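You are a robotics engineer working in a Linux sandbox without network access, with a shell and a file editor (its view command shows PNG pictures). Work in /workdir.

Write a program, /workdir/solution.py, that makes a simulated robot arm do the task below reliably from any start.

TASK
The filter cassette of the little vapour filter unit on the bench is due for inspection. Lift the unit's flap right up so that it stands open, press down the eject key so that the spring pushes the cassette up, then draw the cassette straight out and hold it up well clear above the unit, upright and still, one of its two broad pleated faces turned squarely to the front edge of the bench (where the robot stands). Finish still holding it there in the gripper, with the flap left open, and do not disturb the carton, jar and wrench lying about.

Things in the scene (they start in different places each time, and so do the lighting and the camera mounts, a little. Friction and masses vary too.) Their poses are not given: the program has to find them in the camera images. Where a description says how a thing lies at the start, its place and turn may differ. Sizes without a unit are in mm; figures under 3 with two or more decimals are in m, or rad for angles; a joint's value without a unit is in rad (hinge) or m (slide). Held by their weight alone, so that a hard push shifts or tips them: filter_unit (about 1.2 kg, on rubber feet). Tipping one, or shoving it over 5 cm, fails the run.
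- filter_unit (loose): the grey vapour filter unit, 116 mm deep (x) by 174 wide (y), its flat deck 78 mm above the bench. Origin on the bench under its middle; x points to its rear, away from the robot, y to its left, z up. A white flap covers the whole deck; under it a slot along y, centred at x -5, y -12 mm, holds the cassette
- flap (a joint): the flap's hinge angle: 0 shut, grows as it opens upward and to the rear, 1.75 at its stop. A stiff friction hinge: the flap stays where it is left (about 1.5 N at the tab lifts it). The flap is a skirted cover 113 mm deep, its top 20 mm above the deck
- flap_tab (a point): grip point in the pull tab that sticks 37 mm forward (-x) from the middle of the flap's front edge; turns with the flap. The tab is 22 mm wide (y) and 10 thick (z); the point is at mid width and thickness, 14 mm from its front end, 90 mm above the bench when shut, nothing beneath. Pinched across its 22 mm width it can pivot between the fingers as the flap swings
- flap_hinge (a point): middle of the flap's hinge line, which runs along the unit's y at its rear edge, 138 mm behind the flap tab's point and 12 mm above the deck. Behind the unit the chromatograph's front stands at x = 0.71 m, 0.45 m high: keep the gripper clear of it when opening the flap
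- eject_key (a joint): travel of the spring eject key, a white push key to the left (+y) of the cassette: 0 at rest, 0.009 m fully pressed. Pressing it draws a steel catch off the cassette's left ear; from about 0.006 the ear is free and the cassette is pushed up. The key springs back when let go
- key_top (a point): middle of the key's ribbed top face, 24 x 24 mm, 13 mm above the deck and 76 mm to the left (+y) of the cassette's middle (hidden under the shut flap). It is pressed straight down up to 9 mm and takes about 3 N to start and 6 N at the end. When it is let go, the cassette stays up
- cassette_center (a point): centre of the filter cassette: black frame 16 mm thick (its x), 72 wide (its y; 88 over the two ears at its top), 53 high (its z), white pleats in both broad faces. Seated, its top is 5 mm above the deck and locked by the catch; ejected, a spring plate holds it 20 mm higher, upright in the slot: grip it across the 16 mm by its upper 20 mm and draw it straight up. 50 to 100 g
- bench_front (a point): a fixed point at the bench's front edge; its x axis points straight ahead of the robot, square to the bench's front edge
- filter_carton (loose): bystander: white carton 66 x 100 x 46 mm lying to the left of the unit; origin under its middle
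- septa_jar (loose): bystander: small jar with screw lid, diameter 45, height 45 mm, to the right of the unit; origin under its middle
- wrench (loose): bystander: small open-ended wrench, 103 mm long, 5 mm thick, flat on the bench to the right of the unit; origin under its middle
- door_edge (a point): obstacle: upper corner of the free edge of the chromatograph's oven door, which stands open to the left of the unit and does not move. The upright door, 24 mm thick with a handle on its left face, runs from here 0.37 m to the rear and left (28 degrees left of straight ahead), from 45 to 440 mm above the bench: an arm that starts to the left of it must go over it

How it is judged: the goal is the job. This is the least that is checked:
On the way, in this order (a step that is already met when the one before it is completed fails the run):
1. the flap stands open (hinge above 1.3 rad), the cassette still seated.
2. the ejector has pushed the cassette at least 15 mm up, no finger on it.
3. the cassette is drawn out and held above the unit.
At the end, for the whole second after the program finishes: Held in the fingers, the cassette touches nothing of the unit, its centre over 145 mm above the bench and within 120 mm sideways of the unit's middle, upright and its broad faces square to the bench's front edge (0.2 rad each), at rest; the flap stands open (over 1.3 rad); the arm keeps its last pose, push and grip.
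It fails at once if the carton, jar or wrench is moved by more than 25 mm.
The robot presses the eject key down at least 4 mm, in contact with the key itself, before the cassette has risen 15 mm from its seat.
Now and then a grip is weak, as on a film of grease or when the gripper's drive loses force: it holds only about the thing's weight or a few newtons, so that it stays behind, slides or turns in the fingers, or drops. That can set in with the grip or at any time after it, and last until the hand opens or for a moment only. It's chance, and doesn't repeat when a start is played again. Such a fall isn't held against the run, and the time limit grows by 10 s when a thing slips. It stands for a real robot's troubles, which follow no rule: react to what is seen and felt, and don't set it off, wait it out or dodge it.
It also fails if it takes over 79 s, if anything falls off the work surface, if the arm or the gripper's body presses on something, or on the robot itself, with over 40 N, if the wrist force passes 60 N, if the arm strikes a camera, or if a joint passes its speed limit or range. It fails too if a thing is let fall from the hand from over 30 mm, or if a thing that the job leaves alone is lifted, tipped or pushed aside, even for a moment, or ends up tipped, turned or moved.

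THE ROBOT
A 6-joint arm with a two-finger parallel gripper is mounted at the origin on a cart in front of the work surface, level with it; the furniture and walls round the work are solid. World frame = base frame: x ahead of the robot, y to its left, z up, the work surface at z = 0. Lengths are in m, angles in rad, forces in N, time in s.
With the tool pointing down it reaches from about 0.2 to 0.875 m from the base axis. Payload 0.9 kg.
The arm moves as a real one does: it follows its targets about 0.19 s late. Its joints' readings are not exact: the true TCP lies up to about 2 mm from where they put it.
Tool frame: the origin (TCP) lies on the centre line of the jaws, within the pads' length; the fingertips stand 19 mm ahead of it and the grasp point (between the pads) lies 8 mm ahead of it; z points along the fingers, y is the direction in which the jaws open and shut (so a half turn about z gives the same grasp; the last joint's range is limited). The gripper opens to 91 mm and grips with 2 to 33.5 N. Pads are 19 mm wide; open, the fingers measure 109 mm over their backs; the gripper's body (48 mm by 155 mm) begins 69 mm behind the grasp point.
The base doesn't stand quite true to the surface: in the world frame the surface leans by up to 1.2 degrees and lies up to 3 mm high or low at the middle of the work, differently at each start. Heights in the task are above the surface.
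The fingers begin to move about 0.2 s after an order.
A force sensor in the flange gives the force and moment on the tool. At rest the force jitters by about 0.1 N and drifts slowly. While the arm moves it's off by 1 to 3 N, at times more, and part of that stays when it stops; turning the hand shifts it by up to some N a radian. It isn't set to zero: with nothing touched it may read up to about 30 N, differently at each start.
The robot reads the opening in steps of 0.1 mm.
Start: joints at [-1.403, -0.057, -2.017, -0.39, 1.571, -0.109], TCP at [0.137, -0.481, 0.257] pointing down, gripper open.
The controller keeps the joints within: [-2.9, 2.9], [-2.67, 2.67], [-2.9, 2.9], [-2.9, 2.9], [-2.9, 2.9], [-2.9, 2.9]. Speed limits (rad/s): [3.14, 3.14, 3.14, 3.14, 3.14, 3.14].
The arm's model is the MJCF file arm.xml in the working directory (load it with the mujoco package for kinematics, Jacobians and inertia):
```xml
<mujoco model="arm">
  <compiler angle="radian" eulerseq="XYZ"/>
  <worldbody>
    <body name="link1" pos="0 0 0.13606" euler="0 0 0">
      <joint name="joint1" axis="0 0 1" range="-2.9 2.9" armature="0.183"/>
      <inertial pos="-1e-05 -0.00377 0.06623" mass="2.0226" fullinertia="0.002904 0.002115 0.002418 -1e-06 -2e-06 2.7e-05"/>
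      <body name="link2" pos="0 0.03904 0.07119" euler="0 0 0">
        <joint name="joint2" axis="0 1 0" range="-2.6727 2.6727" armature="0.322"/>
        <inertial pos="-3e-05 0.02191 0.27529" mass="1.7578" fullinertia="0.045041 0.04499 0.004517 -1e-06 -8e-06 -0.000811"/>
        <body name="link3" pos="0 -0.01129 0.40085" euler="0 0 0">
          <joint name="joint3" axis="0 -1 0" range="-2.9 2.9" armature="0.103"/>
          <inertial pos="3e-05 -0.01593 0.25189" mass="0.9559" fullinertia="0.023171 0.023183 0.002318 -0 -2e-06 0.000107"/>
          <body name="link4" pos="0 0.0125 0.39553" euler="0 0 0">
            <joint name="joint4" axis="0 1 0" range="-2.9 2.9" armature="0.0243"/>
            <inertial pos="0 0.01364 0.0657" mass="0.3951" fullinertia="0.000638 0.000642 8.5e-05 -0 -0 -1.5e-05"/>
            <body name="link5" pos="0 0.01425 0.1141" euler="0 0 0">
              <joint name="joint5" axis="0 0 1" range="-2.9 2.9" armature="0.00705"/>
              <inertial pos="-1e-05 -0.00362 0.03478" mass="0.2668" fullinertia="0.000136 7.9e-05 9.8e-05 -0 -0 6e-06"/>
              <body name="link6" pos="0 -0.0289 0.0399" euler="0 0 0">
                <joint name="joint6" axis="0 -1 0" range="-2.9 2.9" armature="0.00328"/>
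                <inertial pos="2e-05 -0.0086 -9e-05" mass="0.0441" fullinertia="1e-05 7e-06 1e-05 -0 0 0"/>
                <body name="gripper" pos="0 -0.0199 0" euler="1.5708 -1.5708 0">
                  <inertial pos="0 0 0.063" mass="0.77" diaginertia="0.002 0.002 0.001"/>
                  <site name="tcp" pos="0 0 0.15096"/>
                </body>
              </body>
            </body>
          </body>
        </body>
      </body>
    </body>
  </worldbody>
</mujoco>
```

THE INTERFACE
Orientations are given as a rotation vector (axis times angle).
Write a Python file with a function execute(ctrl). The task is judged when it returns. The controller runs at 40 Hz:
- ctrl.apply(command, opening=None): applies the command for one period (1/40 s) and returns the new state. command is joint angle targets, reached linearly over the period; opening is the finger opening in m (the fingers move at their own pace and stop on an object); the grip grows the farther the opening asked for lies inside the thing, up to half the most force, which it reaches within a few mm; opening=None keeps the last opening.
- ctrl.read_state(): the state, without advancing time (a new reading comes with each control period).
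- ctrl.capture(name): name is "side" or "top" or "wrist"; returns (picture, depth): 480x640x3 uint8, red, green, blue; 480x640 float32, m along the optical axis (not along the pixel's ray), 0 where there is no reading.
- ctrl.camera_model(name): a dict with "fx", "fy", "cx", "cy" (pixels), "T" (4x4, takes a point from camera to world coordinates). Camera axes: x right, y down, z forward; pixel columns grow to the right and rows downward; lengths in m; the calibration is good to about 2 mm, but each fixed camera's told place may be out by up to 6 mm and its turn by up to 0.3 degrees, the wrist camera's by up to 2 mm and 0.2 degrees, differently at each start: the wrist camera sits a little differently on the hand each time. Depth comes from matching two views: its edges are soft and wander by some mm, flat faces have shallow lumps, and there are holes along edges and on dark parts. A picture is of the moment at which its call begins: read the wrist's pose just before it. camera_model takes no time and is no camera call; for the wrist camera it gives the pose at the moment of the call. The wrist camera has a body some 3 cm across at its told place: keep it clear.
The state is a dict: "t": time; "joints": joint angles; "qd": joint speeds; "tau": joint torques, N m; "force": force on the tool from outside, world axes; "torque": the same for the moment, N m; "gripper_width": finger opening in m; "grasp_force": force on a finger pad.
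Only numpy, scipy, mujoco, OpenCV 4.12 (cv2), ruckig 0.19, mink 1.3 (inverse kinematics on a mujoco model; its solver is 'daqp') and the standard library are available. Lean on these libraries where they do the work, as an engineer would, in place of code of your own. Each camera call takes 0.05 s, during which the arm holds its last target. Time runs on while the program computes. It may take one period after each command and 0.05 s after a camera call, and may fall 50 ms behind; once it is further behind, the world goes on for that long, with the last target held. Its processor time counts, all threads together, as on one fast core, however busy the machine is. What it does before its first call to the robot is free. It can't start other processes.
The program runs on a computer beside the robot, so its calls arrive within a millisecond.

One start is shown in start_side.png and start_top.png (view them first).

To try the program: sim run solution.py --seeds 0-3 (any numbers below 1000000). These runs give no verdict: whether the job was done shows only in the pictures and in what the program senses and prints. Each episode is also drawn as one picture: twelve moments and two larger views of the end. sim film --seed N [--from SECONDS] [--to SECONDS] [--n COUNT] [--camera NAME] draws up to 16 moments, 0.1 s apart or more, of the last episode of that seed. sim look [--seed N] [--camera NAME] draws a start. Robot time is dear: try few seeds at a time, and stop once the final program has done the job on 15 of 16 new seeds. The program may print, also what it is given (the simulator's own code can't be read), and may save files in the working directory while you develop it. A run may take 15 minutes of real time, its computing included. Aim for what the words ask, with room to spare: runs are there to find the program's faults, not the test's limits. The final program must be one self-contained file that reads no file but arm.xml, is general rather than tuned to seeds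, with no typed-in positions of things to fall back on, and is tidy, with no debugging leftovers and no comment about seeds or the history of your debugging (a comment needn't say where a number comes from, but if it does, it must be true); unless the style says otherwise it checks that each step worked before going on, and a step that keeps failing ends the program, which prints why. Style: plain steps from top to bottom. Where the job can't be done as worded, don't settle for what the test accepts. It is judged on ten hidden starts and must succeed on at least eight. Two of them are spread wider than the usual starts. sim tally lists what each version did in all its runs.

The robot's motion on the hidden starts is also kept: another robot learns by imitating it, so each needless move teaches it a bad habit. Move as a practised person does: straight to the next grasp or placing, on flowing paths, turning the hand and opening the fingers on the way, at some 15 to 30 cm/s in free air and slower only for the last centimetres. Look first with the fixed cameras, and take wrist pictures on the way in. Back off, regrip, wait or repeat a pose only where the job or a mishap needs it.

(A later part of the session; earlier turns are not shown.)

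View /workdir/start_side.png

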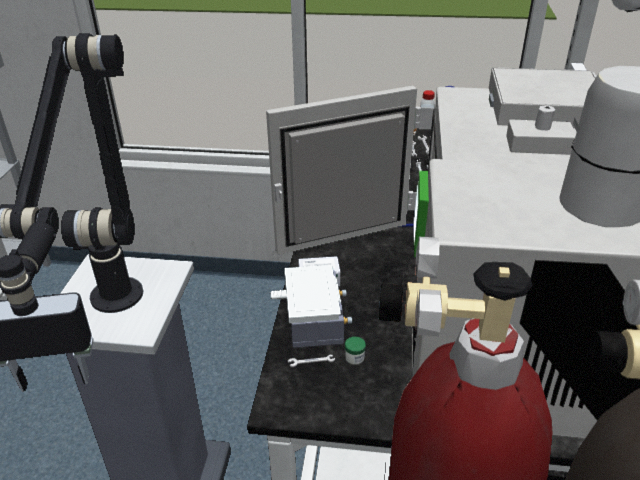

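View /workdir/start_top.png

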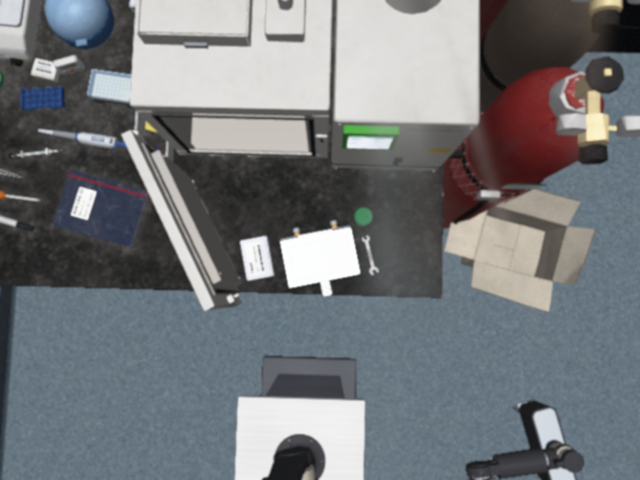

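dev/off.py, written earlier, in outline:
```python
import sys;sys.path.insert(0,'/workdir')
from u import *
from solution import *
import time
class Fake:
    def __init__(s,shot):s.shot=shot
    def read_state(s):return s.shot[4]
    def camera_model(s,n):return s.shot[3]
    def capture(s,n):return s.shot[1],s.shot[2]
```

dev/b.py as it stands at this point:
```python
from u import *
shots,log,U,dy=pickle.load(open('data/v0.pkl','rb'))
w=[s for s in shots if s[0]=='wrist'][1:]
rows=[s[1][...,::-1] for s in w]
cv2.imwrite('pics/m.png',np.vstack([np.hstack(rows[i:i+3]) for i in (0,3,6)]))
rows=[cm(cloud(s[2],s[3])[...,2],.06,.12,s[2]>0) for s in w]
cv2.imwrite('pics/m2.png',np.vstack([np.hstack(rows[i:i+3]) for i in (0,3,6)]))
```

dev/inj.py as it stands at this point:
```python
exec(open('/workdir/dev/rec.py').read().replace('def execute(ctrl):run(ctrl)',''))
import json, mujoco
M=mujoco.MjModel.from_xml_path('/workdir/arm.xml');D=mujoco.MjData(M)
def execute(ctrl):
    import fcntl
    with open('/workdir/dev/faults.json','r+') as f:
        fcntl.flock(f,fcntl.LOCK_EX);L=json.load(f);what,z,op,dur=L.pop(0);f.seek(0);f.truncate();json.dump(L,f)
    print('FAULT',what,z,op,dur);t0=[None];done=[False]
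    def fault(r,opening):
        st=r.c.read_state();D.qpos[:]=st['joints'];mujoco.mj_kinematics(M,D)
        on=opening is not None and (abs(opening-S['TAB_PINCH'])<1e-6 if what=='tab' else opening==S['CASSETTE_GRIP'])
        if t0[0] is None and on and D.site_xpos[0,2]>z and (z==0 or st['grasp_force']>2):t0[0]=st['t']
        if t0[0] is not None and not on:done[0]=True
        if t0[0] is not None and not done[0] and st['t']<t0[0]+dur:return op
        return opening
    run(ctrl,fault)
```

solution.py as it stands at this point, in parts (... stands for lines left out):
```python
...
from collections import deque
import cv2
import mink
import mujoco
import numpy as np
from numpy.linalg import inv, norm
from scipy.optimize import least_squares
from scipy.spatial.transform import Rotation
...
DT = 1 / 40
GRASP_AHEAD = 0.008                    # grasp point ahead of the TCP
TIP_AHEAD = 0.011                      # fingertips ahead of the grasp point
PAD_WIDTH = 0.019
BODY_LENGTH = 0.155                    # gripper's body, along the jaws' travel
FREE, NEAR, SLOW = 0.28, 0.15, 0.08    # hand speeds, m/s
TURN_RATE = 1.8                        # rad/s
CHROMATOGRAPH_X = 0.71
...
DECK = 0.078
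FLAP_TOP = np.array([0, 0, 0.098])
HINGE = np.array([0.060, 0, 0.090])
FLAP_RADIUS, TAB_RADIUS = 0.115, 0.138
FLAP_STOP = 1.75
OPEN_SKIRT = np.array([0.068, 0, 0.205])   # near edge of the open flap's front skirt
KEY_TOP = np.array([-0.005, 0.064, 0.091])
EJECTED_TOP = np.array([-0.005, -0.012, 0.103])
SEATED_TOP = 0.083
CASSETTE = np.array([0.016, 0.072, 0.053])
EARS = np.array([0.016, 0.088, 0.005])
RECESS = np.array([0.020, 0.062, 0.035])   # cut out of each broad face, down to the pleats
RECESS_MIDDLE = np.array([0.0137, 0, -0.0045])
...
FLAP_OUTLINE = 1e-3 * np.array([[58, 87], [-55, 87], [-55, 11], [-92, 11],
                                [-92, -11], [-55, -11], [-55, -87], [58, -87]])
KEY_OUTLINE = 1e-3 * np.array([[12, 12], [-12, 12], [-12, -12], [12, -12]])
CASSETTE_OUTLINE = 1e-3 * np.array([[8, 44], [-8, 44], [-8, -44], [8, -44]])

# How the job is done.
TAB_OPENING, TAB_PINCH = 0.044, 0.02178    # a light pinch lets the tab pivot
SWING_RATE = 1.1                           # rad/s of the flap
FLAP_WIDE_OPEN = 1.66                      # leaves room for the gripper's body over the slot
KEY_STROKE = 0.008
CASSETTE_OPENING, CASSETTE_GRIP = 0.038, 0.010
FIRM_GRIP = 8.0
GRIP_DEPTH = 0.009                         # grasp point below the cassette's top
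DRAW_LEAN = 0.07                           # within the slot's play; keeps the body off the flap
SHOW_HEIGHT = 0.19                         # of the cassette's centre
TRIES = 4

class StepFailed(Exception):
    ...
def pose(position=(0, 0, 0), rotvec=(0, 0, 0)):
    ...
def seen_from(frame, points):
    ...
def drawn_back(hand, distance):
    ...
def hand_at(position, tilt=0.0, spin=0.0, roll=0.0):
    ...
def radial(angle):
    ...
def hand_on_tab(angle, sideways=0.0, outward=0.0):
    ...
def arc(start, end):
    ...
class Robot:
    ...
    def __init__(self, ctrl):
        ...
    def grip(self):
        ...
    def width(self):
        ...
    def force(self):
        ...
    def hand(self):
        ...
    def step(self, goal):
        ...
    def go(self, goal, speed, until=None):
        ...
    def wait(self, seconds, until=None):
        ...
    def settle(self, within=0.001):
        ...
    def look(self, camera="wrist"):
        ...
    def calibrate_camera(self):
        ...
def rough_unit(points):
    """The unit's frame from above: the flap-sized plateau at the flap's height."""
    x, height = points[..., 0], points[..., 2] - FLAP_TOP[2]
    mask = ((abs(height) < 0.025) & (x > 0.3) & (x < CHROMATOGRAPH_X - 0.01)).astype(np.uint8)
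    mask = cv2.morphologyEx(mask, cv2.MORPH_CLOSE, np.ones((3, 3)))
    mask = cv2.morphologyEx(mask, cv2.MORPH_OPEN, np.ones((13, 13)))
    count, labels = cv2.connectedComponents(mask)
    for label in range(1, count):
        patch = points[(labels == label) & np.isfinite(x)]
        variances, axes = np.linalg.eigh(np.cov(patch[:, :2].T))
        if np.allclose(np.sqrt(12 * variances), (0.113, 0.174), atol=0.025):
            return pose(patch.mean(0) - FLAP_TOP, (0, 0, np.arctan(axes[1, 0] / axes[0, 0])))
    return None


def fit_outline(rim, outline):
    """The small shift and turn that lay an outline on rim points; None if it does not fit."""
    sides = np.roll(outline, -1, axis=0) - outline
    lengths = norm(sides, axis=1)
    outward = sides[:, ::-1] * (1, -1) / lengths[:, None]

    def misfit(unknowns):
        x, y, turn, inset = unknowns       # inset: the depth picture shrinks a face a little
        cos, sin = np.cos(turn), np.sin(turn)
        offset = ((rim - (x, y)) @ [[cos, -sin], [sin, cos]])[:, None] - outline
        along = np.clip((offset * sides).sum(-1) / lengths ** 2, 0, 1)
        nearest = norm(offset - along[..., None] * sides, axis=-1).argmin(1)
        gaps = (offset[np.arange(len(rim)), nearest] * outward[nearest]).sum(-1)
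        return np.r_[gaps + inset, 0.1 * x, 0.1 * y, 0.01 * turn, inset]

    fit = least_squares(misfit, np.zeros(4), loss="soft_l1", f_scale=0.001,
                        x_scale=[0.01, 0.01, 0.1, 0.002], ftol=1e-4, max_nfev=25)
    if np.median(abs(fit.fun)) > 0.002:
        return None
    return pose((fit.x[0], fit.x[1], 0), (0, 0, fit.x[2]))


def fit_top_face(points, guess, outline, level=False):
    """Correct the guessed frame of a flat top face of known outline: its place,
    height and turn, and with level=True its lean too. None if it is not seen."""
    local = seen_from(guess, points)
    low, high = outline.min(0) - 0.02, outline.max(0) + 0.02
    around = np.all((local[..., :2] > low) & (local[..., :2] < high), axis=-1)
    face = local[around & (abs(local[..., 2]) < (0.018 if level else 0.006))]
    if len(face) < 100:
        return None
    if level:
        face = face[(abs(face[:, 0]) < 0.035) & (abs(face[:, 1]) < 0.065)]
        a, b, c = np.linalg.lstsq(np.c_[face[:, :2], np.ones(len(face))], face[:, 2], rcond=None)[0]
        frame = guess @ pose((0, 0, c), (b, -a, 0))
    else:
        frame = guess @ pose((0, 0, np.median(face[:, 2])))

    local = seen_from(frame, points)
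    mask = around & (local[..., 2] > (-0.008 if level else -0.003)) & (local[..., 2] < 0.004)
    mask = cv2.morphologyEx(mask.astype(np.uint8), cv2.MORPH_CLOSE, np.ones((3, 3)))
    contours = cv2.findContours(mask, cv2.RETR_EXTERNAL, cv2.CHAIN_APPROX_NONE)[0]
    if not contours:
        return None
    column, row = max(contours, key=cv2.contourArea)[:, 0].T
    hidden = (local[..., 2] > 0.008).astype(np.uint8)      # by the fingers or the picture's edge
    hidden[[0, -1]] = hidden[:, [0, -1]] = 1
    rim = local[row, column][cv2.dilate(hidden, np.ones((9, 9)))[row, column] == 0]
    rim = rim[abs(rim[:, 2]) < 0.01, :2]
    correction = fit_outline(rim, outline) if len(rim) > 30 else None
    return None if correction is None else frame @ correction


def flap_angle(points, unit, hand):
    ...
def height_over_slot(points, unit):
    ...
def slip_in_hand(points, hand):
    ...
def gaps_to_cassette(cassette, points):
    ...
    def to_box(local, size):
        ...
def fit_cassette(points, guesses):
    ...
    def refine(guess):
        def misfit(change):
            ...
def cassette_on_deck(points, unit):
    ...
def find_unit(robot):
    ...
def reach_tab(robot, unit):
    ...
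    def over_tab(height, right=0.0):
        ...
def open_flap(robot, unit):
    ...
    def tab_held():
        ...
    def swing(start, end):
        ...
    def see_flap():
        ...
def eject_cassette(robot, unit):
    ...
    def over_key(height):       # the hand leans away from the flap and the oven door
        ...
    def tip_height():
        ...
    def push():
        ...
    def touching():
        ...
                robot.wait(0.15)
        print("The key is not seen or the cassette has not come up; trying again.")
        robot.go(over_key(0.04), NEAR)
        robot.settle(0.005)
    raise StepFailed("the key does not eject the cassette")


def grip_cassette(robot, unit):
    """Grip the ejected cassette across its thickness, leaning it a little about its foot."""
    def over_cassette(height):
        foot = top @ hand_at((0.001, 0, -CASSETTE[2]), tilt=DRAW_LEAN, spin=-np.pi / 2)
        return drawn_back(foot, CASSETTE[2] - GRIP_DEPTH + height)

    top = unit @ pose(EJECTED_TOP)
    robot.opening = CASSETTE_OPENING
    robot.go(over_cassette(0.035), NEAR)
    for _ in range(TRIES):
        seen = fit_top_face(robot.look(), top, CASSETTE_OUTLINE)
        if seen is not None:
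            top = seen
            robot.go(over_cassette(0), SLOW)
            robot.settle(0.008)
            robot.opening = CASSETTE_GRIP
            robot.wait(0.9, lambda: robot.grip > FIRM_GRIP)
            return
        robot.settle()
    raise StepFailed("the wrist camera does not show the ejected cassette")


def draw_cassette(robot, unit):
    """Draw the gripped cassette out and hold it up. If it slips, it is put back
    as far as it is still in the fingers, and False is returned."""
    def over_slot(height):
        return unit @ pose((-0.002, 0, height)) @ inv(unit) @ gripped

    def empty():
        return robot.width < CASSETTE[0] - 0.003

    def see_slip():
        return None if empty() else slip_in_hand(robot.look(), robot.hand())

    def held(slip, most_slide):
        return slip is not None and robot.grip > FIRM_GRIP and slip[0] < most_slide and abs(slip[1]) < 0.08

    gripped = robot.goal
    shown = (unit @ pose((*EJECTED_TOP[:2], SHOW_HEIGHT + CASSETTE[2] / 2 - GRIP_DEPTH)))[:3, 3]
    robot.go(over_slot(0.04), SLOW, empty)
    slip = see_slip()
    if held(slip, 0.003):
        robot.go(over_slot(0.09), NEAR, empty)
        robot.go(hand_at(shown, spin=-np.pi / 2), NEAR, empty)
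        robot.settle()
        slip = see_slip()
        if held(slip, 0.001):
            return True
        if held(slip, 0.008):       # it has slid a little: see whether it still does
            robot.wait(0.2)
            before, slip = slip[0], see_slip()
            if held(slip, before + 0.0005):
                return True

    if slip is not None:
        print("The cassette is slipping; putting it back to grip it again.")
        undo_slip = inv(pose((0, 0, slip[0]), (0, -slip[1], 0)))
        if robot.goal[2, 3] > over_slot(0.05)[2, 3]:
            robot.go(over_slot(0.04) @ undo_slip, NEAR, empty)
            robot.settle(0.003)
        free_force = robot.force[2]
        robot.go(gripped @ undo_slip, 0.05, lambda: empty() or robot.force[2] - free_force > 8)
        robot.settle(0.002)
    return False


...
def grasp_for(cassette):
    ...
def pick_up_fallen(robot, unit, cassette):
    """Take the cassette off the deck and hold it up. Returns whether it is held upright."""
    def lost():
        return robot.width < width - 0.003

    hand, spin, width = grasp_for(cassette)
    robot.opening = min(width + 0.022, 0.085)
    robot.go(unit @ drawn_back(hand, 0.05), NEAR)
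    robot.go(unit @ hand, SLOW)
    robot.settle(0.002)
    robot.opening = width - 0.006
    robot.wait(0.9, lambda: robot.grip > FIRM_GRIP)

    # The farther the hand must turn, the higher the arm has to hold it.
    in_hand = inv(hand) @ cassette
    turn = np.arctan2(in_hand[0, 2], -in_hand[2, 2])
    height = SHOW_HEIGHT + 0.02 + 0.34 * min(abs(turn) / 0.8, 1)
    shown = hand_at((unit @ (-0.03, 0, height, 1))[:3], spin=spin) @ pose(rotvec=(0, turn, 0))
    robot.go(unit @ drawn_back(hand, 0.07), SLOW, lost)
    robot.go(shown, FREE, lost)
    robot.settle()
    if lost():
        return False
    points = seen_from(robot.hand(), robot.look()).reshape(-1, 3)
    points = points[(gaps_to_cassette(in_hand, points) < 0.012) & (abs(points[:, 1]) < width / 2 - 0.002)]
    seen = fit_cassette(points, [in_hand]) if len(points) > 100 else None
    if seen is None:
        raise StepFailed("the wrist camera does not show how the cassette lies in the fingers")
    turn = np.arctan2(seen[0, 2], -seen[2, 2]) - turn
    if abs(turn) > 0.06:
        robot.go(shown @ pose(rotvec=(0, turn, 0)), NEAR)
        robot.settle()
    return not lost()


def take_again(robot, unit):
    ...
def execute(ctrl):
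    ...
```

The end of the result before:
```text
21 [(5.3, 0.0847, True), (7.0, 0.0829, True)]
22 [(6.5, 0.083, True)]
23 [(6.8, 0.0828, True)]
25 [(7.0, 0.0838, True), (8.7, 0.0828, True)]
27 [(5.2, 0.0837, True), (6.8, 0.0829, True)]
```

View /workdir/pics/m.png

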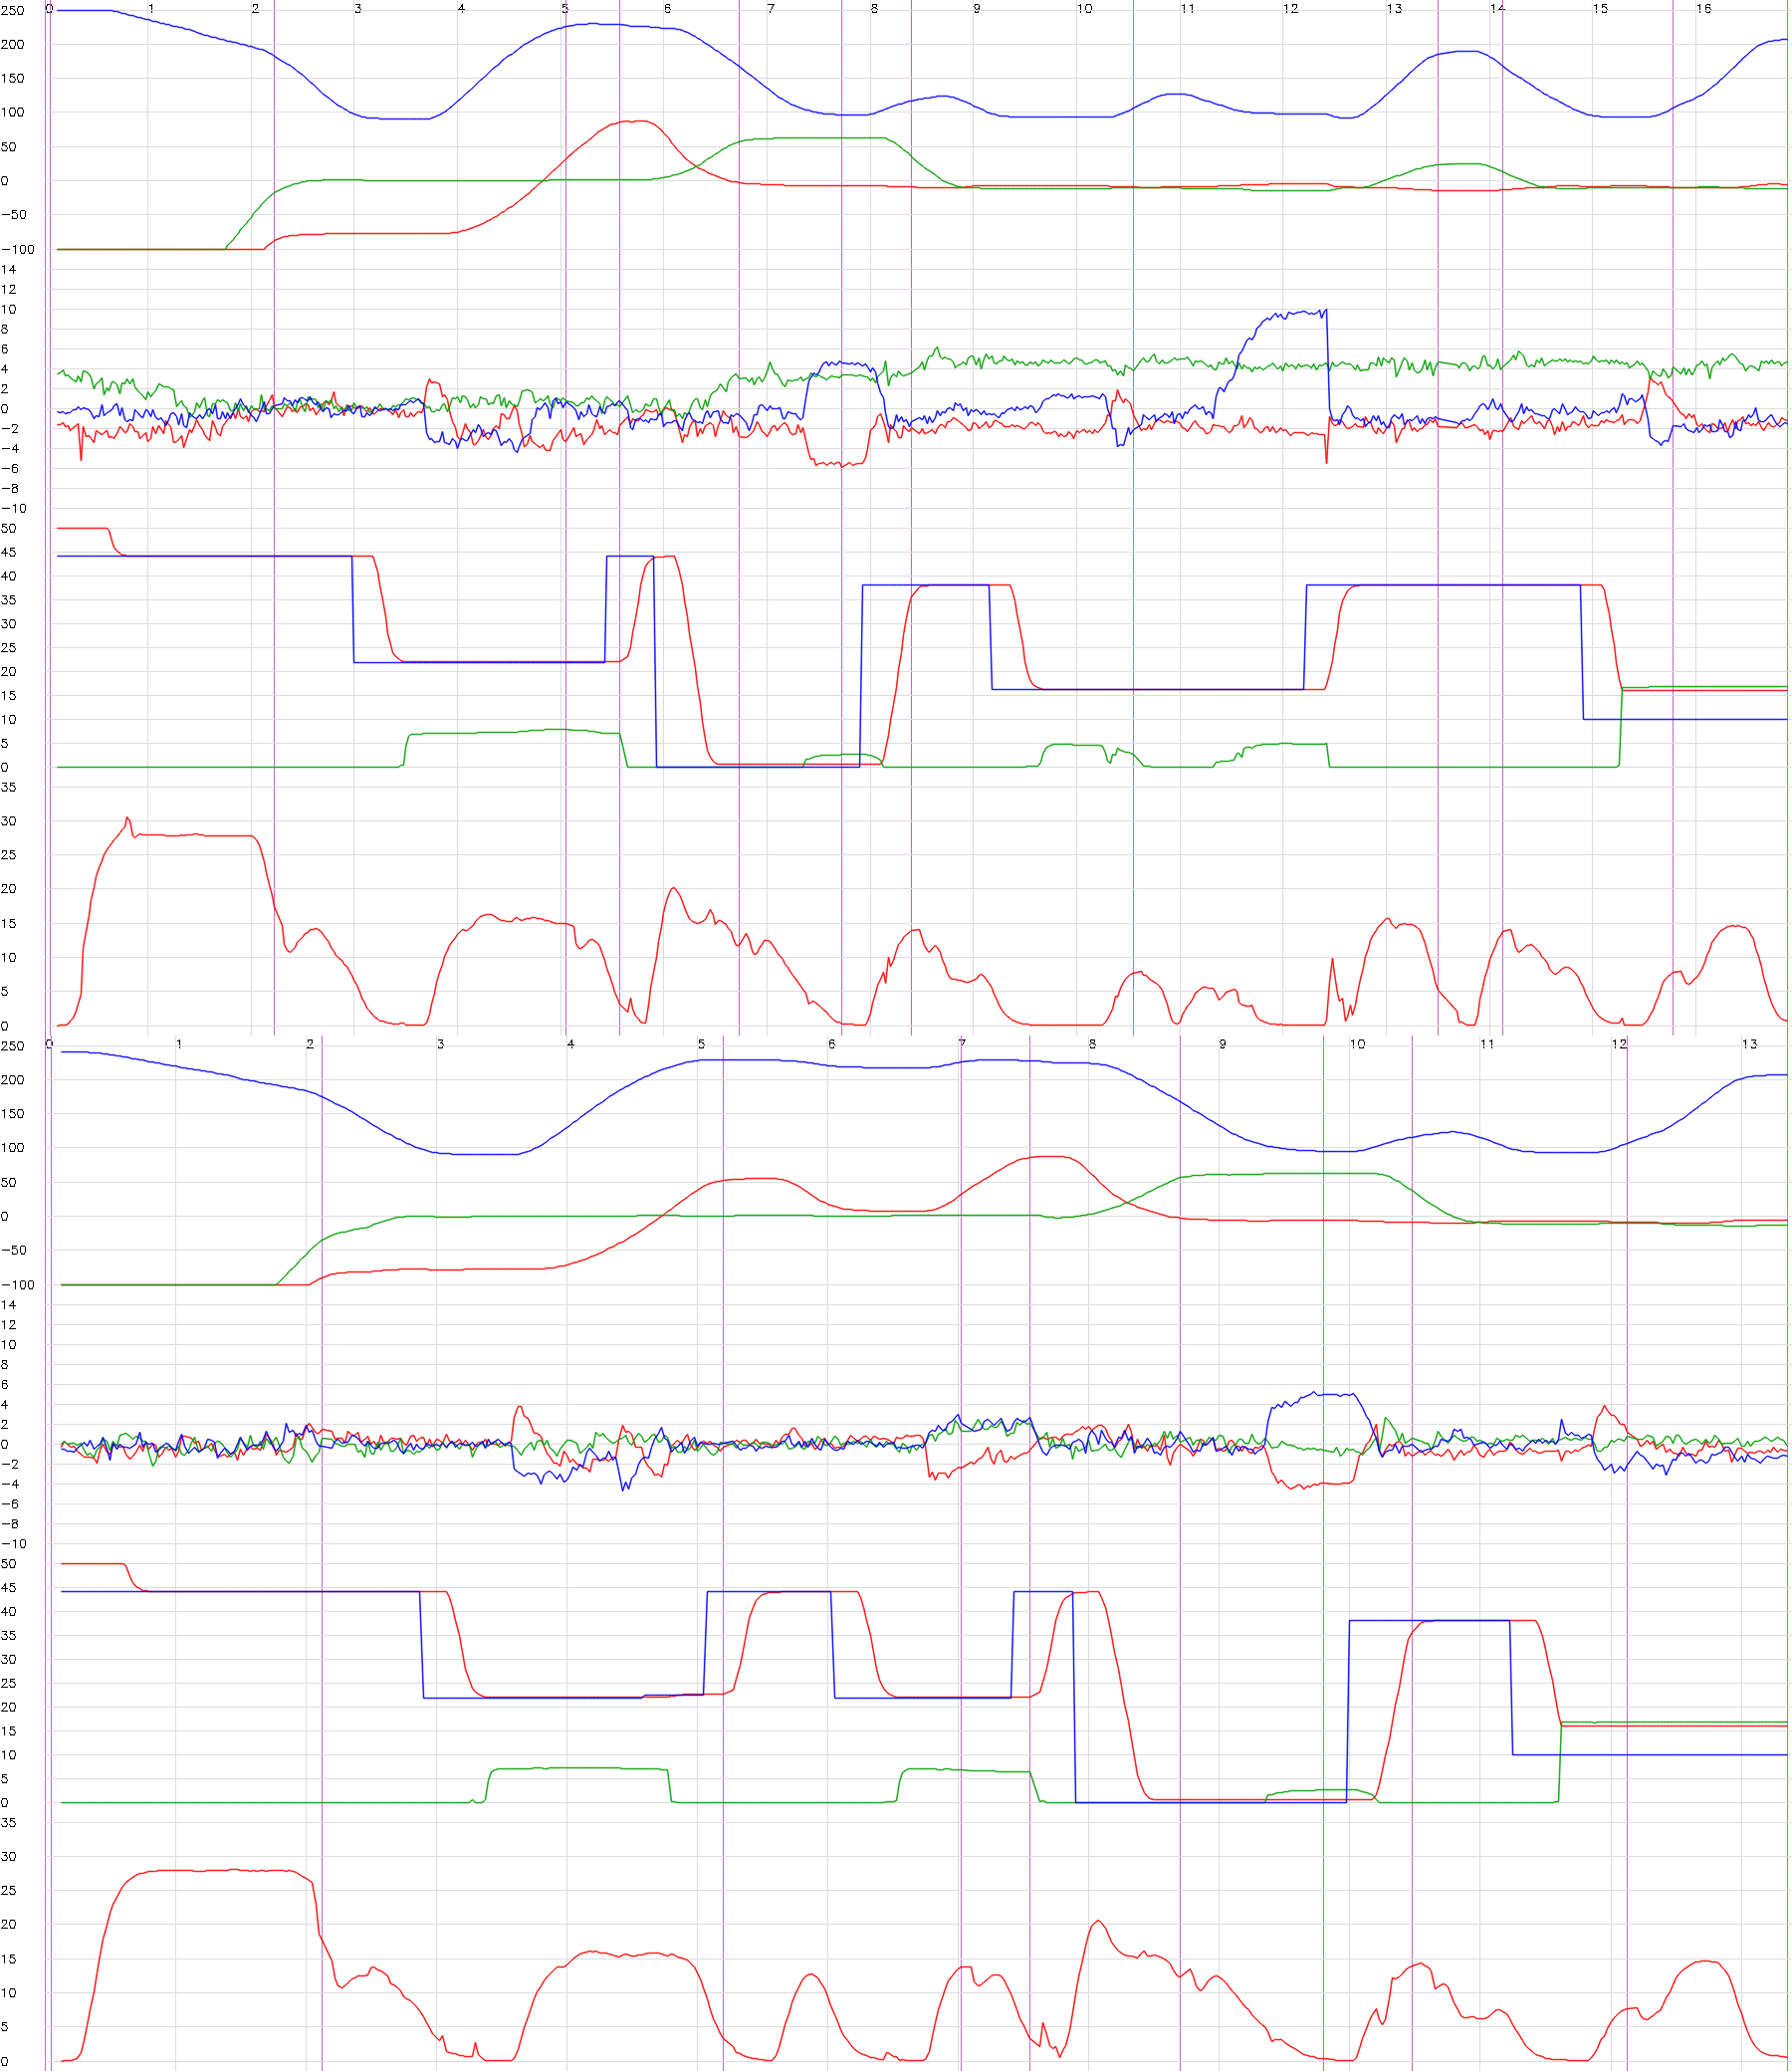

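```bash
cd /workdir; python - <<'E'
s=open('solution.py').read()
def rep(a,b):
    global s
    assert s.count(a)==1,a
    s=s.replace(a,b)
rep("CASSETTE_OPENING, CASSETTE_GRIP = 0.038, 0.010","CASSETTE_OPENING = 0.038")
rep('''def grip_cassette(''','''def close_on(robot, width):
    """Close the fingers firmly on the cassette; a weak grip is let go and made again."""
    for _ in range(TRIES):
        robot.opening = width - 0.006
        robot.wait(0.9, lambda: robot.grip > FIRM_GRIP)
        if robot.grip > FIRM_GRIP:
            return
        print("The grip is weak; closing the fingers again.")
        robot.opening = width + 0.012
        robot.wait(0.45)
    raise StepFailed("the fingers get no firm grip on the cassette")


def grip_cassette(''')
rep('''            robot.opening = CASSETTE_GRIP
            robot.wait(0.9, lambda: robot.grip > FIRM_GRIP)
''','''            close_on(robot, CASSETTE[0])
''')
rep('''    robot.opening = width - 0.006
    robot.wait(0.9, lambda: robot.grip > FIRM_GRIP)

''','''    close_on(robot, width)

''')
rep('''    """Draw the gripped cassette out and hold it up. If it slips, it is put back
    as far as it is still in the fingers, and False is returned."""''','''    """Draw the gripped cassette out and hold it up. Returns False if it slips;
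    a cassette that is still in the fingers is then put back in its slot."""''')
open('solution.py','w').write(s)
E
sed -i "s/opening==S\['CASSETTE_GRIP'\]/abs(opening-.01)<1e-6/" dev/inj.py
cat > dev/ends.py <<'E'
import cv2,numpy as np,glob,sys,os
ims=[]
for s in sys.argv[1:]:
    f=max(glob.glob(f'pics/film_*_{s}.png'),key=os.path.getmtime);im=cv2.imread(f)
    t=cv2.resize(im[675+110:675+330,600+170:600+440],(552,450));o=np.hstack([im[675:,:600],t]);cv2.putText(o,s,(10,60),0,1.2,(0,255,255),3);ims.append(o)
cv2.imwrite('pics/m.png',cv2.resize(np.vstack([np.hstack(ims[i:i+2]) for i in range(0,len(ims),2)]),None,fx=.8,fy=.8))
E
sim run solution.py --seeds 1000-1007; python dev/ends.py $(seq 1000 1007)
```

View /workdir/pics/m.png

```text
seed 1000: ran (12.92 s)
  peaks (forces smoothed over 0.04 s; joint_speed as a share of its limit): {'wrist_N': 6.08, 'joint_speed': 0.57}
  printed:
    The cassette is held up above the unit.
seed 1001: ran (12.22 s)
  peaks (forces smoothed over 0.04 s; joint_speed as a share of its limit): {'wrist_N': 6.3, 'joint_speed': 0.56}
  printed:
    The cassette is held up above the unit.
seed 1002: ran (12.95 s)
  peaks (forces smoothed over 0.04 s; joint_speed as a share of its limit): {'wrist_N': 5.96, 'joint_speed': 0.56}
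  printed:
    The cassette is held up above the unit.
seed 1003: ran (12.62 s)
  peaks (forces smoothed over 0.04 s; joint_speed as a share of its limit): {'wrist_N': 6.34, 'joint_speed': 0.56}
  printed:
    The cassette is held up above the unit.
seed 1004: ran (12.87 s)
  peaks (forces smoothed over 0.04 s; joint_speed as a share of its limit): {'wrist_N': 6.28, 'joint_speed': 0.57}
  printed:
    The cassette is held up above the unit.
seed 1005: ran (12.82 s)
  peaks (forces smoothed over 0.04 s; joint_speed as a share of its limit): {'wrist_N': 6.18, 'joint_speed': 0.57}
  printed:
    The cassette is held up above the unit.
seed 1006: ran (12.92 s)
  peaks (forces smoothed over 0.04 s; joint_speed as a share of its limit): {'wrist_N': 6.28, 'joint_speed': 0.57}
  printed:
    The cassette is held up above the unit.
seed 1007: ran (12.92 s)
  peaks (forces smoothed over 0.04 s; joint_speed as a share of its limit): {'wrist_N': 6.31, 'joint_speed': 0.57}
  printed:
    The cassette is held up above the unit.
seed 1000 drawn, picture: /workdir/pics/film_44_1000.png
seed 1001 drawn, picture: /workdir/pics/film_44_1001.png
seed 1002 drawn, picture: /workdir/pics/film_44_1002.png
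seed 1003 drawn, picture: /workdir/pics/film_44_1003.png
seed 1004 drawn, picture: /workdir/pics/film_44_1004.png
seed 1005 drawn, picture: /workdir/pics/film_44_1005.png
seed 1006 drawn, picture: /workdir/pics/film_44_1006.png
seed 1007 drawn, picture: /workdir/pics/film_44_1007.png
8 run
```

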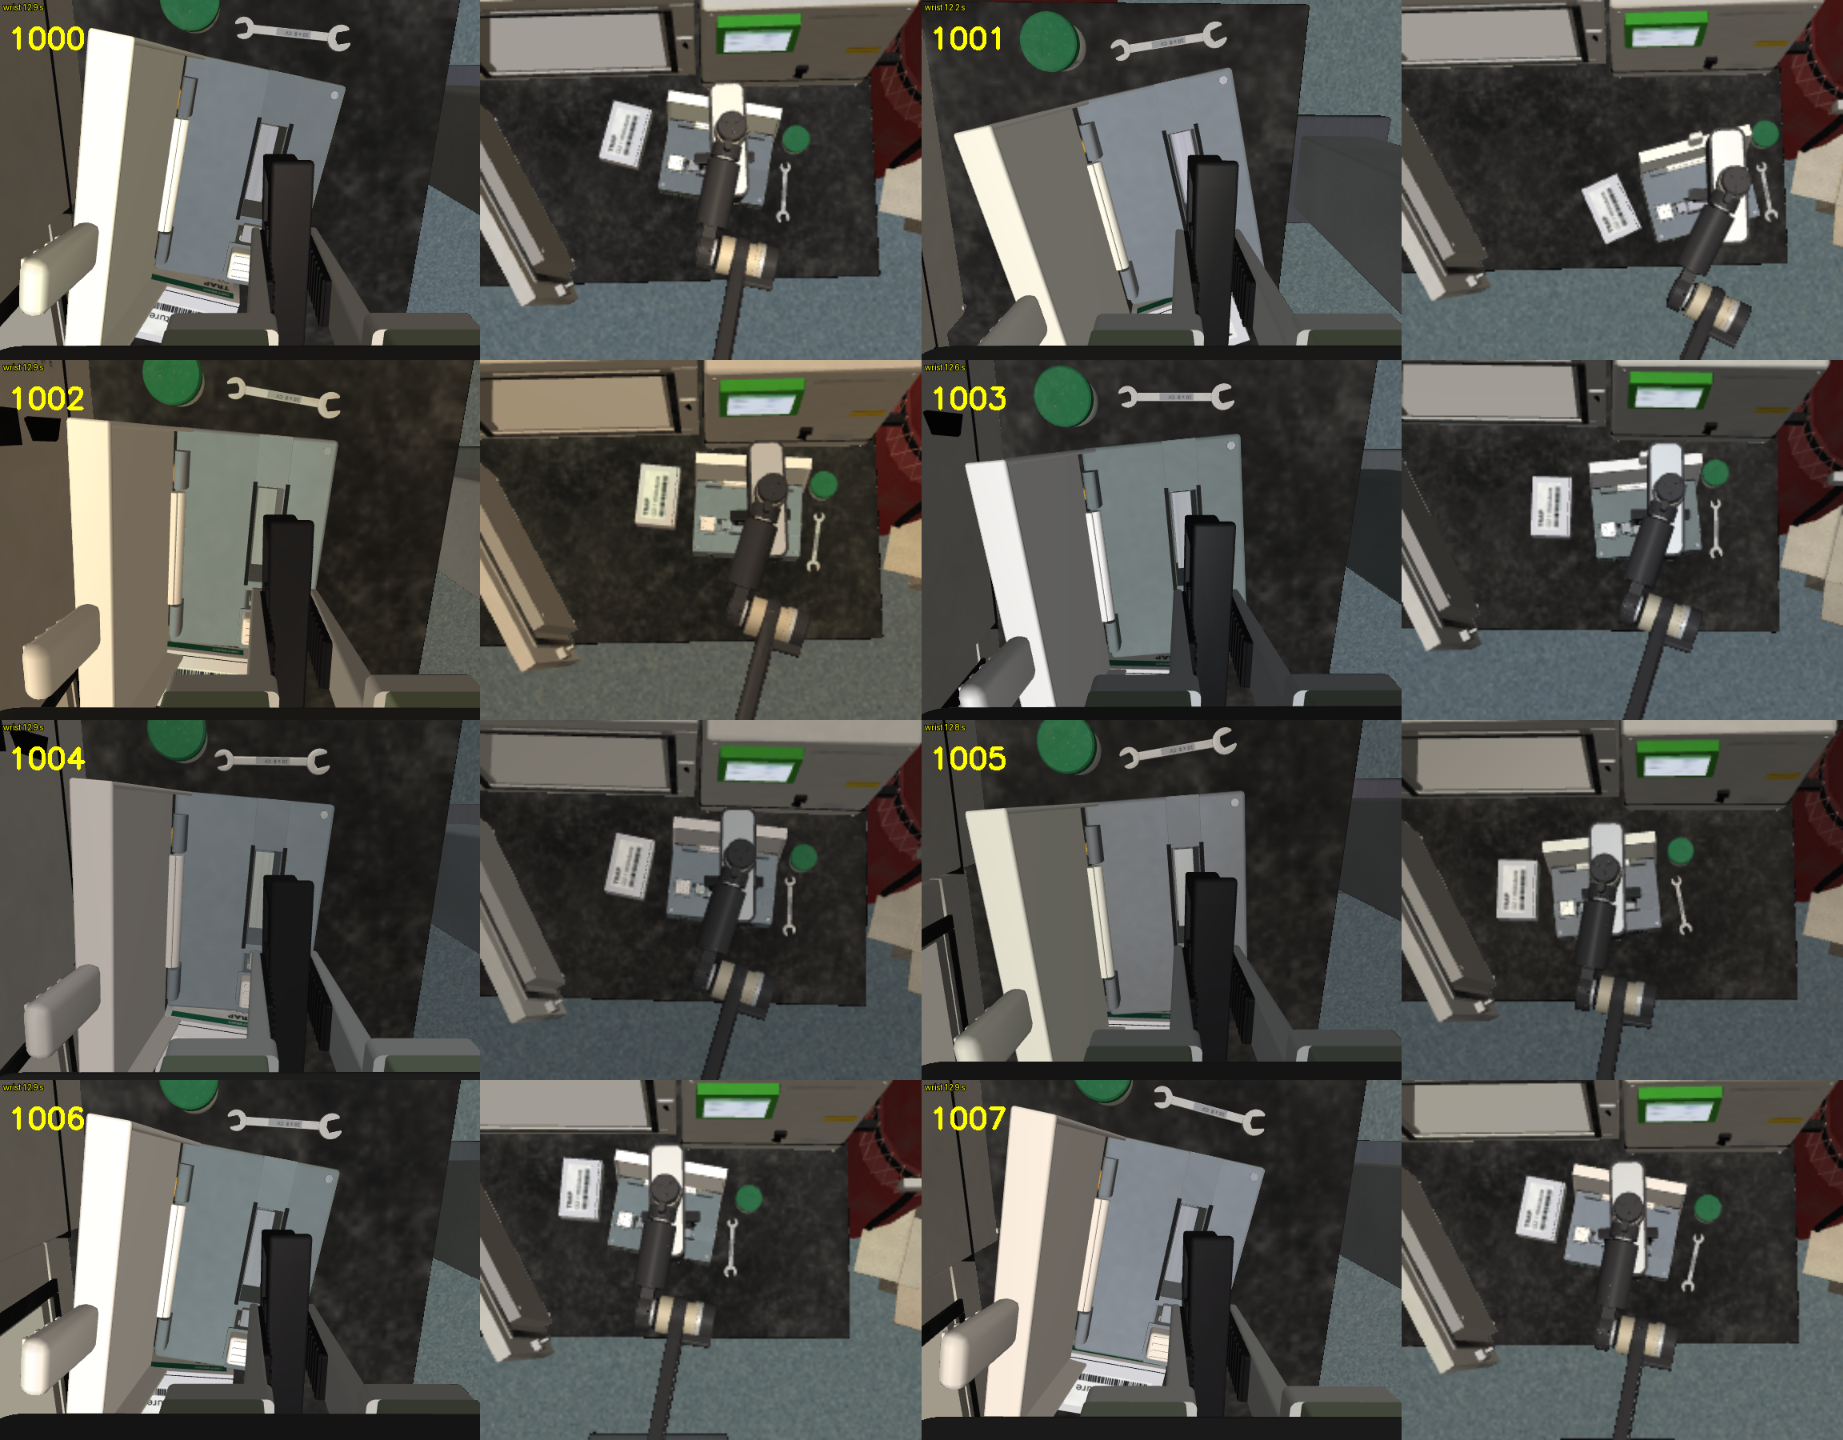

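```bash
cd /workdir; cat > dev/o.py <<'E'
from off import *
rng=np.random.default_rng(0);rough=[];err=[];bad=0;n=0;kerr=[];kbad=0;tm=[]
for f in sorted(glob.glob('data/run_*.pkl'))[10:]:
    shots,log,units=pickle.load(open(f,'rb'))
    r0=rb(shots[1]);r0.calibrate_camera();R=rough_unit(rb(shots[0]).look('top'))
    def look(s):r=rb(s);r.camera_shift=r0.camera_shift;return r.look()
    P=look(shots[2]);U=fit_top_face(P,R@pose(FLAP_TOP),FLAP_OUTLINE,True)@pose(-FLAP_TOP)
    d=inv(U)@R@pose(FLAP_TOP);rough.append([*(d[:3,3]-FLAP_TOP)*1000,d[1,0]*100])
    for _ in range(12):
        g=U@pose(FLAP_TOP+rng.uniform(-1,1,3)*[.016,.016,.012],(0,0,rng.uniform(-.12,.12)));t=time.process_time()
        T=fit_top_face(P,g,FLAP_OUTLINE,True);tm.append(time.process_time()-t);n+=1
        if T is None:bad+=1;continue
        d=inv(U)@T;err.append([*(d[:3,3]-FLAP_TOP)*1000,d[1,0]*100])
    s=[s for s in shots if s[0]=='wrist' and s[4]['gripper_width']<.003][0];P=look(s);K=fit_top_face(P,U@pose(KEY_TOP),KEY_OUTLINE)
    for _ in range(8):
        T=fit_top_face(P,U@pose(KEY_TOP+rng.uniform(-1,1,3)*[.007,.007,.003]),KEY_OUTLINE)
        if T is None:kbad+=1
        else:kerr.append((T-K)[:3,3]*1000)
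print('rough max',abs(np.array(rough)).max(0));print('flap',n,'none',bad,'max',abs(np.array(err)).max(0),'p95',np.percentile(abs(np.array(err)),95,axis=0),'cpu',np.percentile(tm,[50,100]));print('key none',kbad,abs(np.array(kerr)).max(0))
E
python dev/o.py
```

```text
rough max [ 8.3822 15.0331  8.3    11.3281]
flap 228 none 48 max [5.5548 7.1497 0.0656 3.2109] p95 [0.5453 0.5332 0.0261 1.8578] cpu [0.0245 0.0405]
key none 1 [7.0545 5.5524 0.7256]
```

```bash
cd /workdir; python - <<'E'
s=open('solution.py').read()
def rep(a,b):
    global s
    assert s.count(a)==1,a
    s=s.replace(a,b)
rep("cv2.MORPH_OPEN, np.ones((13, 13)))","cv2.MORPH_OPEN, cv2.getStructuringElement(cv2.MORPH_ELLIPSE, (13, 13)))")
rep('''    fit = least_squares(misfit, np.zeros(4), loss="soft_l1", f_scale=0.001,
                        x_scale=[0.01, 0.01, 0.1, 0.002], ftol=1e-4, max_nfev=25)
''','''    start = np.zeros(4)
    for tolerance in (0.01, 0.001):        # first pull the outline in, then discount stray points
        fit = least_squares(misfit, start, loss="soft_l1", f_scale=tolerance,
                            x_scale=[0.01, 0.01, 0.1, 0.002], ftol=1e-3, max_nfev=20)
        start = fit.x
''')
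rep('''    low, high = outline.min(0) - 0.02, outline.max(0) + 0.02
''','''    margin = 0.03 if level else 0.015
    low, high = outline.min(0) - margin, outline.max(0) + margin
''')
rep("0.01 * turn, inset]","0.01 * turn, 3 * inset]")
open('solution.py','w').write(s)
E
python dev/o.py
```

```text
rough max [ 8.3797 15.5618  8.4566 10.9192]
flap 228 none 33 max [2.8807 1.1511 0.068  3.0133] p95 [0.1811 0.3575 0.029  1.3181] cpu [0.0263 0.0476]
key none 0 [0.405  0.943  0.4732]
```

```bash
cd /workdir; cat > dev/p.py <<'E'
from off import *
import solution
rng=np.random.default_rng(0);ims=[];ims2=[]
orig=solution.fit_outline;last={}
def spy(rim,o):
    r=orig(rim,o);last['rim']=rim;last['r']=r;return r
solution.fit_outline=spy
for f in sorted(glob.glob('data/run_*.pkl'))[10:]:
    shots,log,units=pickle.load(open(f,'rb'))
    r0=rb(shots[1]);r0.calibrate_camera();PT=rb(shots[0]).look('top');R=rough_unit(PT)
    r=rb(shots[2]);r.camera_shift=r0.camera_shift;P=r.look();U=fit_top_face(P,R@pose(FLAP_TOP),FLAP_OUTLINE,True)@pose(-FLAP_TOP)
    d=inv(U)@R;nb=0
    for _ in range(12):
        dd=rng.uniform(-1,1,4)*[.016,.016,.012,.12];g=U@pose(FLAP_TOP+dd[:3],(0,0,dd[3]))
        if fit_top_face(P,g,FLAP_OUTLINE,True) is None:
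            nb+=1
            if nb==1 and len(ims)<8:
                im=np.zeros((480,480,3),np.uint8);cv2.polylines(im,[(240-FLAP_OUTLINE[:,::-1]*2000).astype(np.int32)],True,(0,0,255))
                for p in last['rim']:cv2.circle(im,tuple((240-p[::-1]*2000).astype(int).tolist()),1,(255,255,255))
                cv2.putText(im,f[-7:-4]+str(dd.round(3)),(0,20),0,.6,(0,255,255));ims.append(im)
    print(f,'yaw err %.3f'%d[1,0],'bad',nb)
cv2.imwrite('pics/m.png',np.vstack([np.hstack(ims[:4]),np.hstack((ims+ims)[4:8])]))
E
python dev/p.py
```

View /workdir/pics/m.png

```text
data/run_010.pkl yaw err 0.011 bad 1
data/run_011.pkl yaw err 0.075 bad 2
data/run_012.pkl yaw err 0.028 bad 2
data/run_013.pkl yaw err 0.051 bad 0
data/run_014.pkl yaw err -0.008 bad 2
data/run_015.pkl yaw err 0.031 bad 3
data/run_016.pkl yaw err 0.072 bad 0
data/run_017.pkl yaw err 0.060 bad 4
data/run_018.pkl yaw err 0.079 bad 3
data/run_019.pkl yaw err 0.109 bad 2
data/run_020.pkl yaw err 0.083 bad 2
data/run_021.pkl yaw err 0.109 bad 1
data/run_022.pkl yaw err 0.083 bad 1
data/run_023.pkl yaw err 0.052 bad 1
data/run_024.pkl yaw err -0.008 bad 0
data/run_025.pkl yaw err 0.070 bad 1
data/run_026.pkl yaw err 0.053 bad 0
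data/run_027.pkl yaw err -0.026 bad 2
data/run_028.pkl yaw err -0.017 bad 1
```

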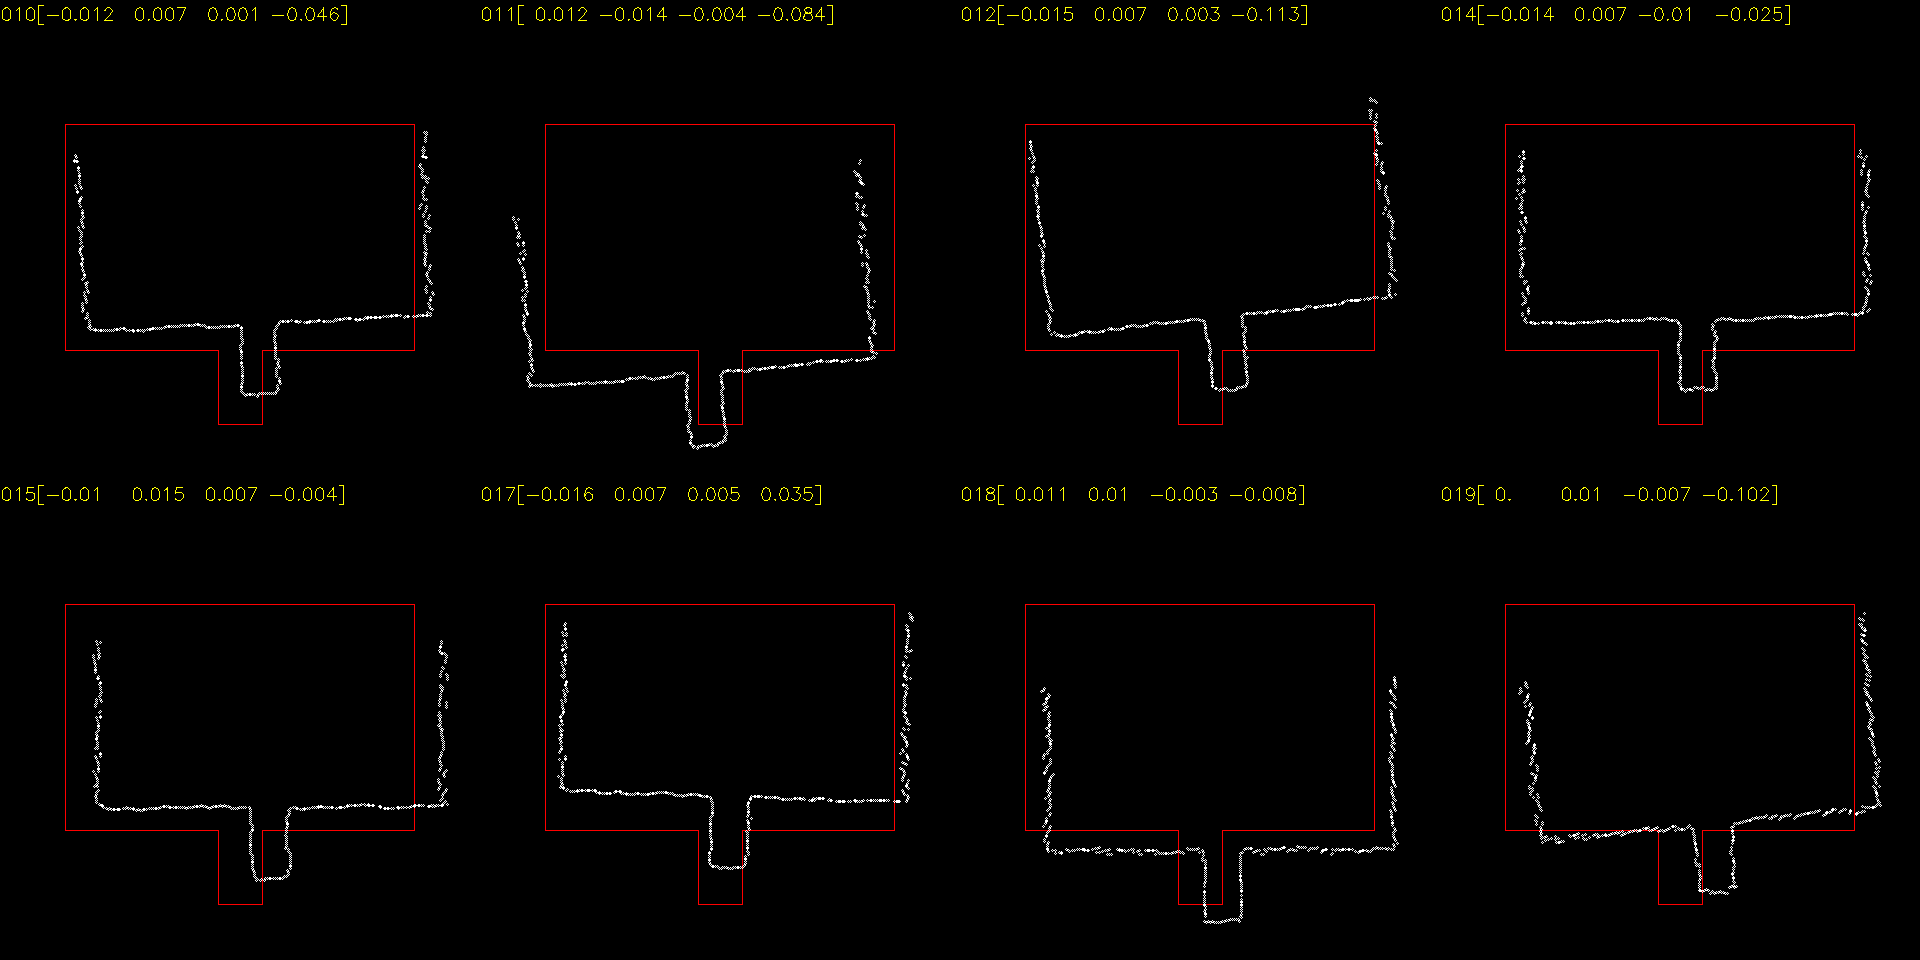

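```bash
cd /workdir; python - <<'E'
s=open('solution.py').read()
def rep(a,b):
    global s
    assert s.count(a)==1,a
    s=s.replace(a,b)
rep('''    lengths = norm(sides, axis=1)
    outward = sides[:, ::-1] * (1, -1) / lengths[:, None]
''','''    outward = sides[:, ::-1] * (1, -1)
''')
rep('''        along = np.clip((offset * sides).sum(-1) / lengths ** 2, 0, 1)
        nearest = norm(offset - along[..., None] * sides, axis=-1).argmin(1)
        gaps = (offset[np.arange(len(rim)), nearest] * outward[nearest]).sum(-1)
''','''        along = np.clip((offset * sides).sum(-1) / (sides ** 2).sum(-1), 0, 1)
        distances = norm(offset - along[..., None] * sides, axis=-1)
        nearest = distances.argmin(1)
        outside = (offset[np.arange(len(rim)), nearest] * outward[nearest]).sum(-1)
        gaps = np.copysign(distances.min(1), outside)
''')
open('solution.py','w').write(s)
E
python dev/o.py; sed -i 's/\[.016,.016,.012\]/[.022,.022,.012]/; s/uniform(-.12,.12)/uniform(-.18,.18)/' dev/o.py; python dev/o.py
cat > dev/q.py <<'E'
from off import *
rng=np.random.default_rng(0);e=[];bad=0
for f in sorted(glob.glob('data/run_*.pkl'))[18:]:
    shots,log,units=pickle.load(open(f,'rb'));U=units[0]
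    r0=rb(shots[1]);r0.calibrate_camera()
    i=max(i for i,s in enumerate(shots) if s[0]=='wrist' and s[4]['gripper_width']<.003);r=rb(shots[i+1]);r.camera_shift=r0.camera_shift;P=r.look()
    K=fit_top_face(P,U@pose(EJECTED_TOP),CASSETTE_OUTLINE);print((inv(U)@K)[:3,3],round((inv(U)@K)[1,0],3))
    for _ in range(10):
        T=fit_top_face(P,U@pose(EJECTED_TOP+rng.uniform(-1,1,3)*[.007,.007,.003],(0,0,rng.uniform(-.06,.06))),CASSETTE_OUTLINE)
        if T is None:bad+=1
        else:d=inv(K)@T;e.append([*d[:3,3]*1000,d[1,0]*100])
print(bad,abs(np.array(e)).max(0))
E
python dev/q.py
```

```text
rough max [ 8.3843 15.5648  8.4566 10.9547]
flap 228 none 0 max [0.1272 0.118  0.0679 0.1413] p95 [0.0726 0.0671 0.0283 0.0917] cpu [0.0235 0.0292]
key none 0 [0.418  1.0028 0.4732]
rough max [ 8.3843 15.5648  8.4566 10.9547]
flap 228 none 0 max [0.2555 0.1737 0.1722 0.1814] p95 [0.114  0.0945 0.0739 0.1282] cpu [0.0227 0.0291]
key none 0 [0.418  1.0028 0.4732]
[-0.0064 -0.0114  0.1024] 0.005
[-0.0047 -0.0104  0.1018] 0.001
[-0.0057 -0.0111  0.1023] -0.005
[-0.0051 -0.0103  0.1016] -0.006
[-0.0056 -0.0114  0.1022] -0.0
[-0.0058 -0.0112  0.1021] 0.006
[-0.006  -0.0112  0.1021] -0.007
[-0.0055 -0.0113  0.1018] -0.005
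[-0.0058 -0.0111  0.1018] -0.001
[-0.0059 -0.0119  0.1019] 0.014
[-0.0057 -0.0106  0.1022] 0.003
0 [0.0093 0.0948 0.0788 0.0459]
```

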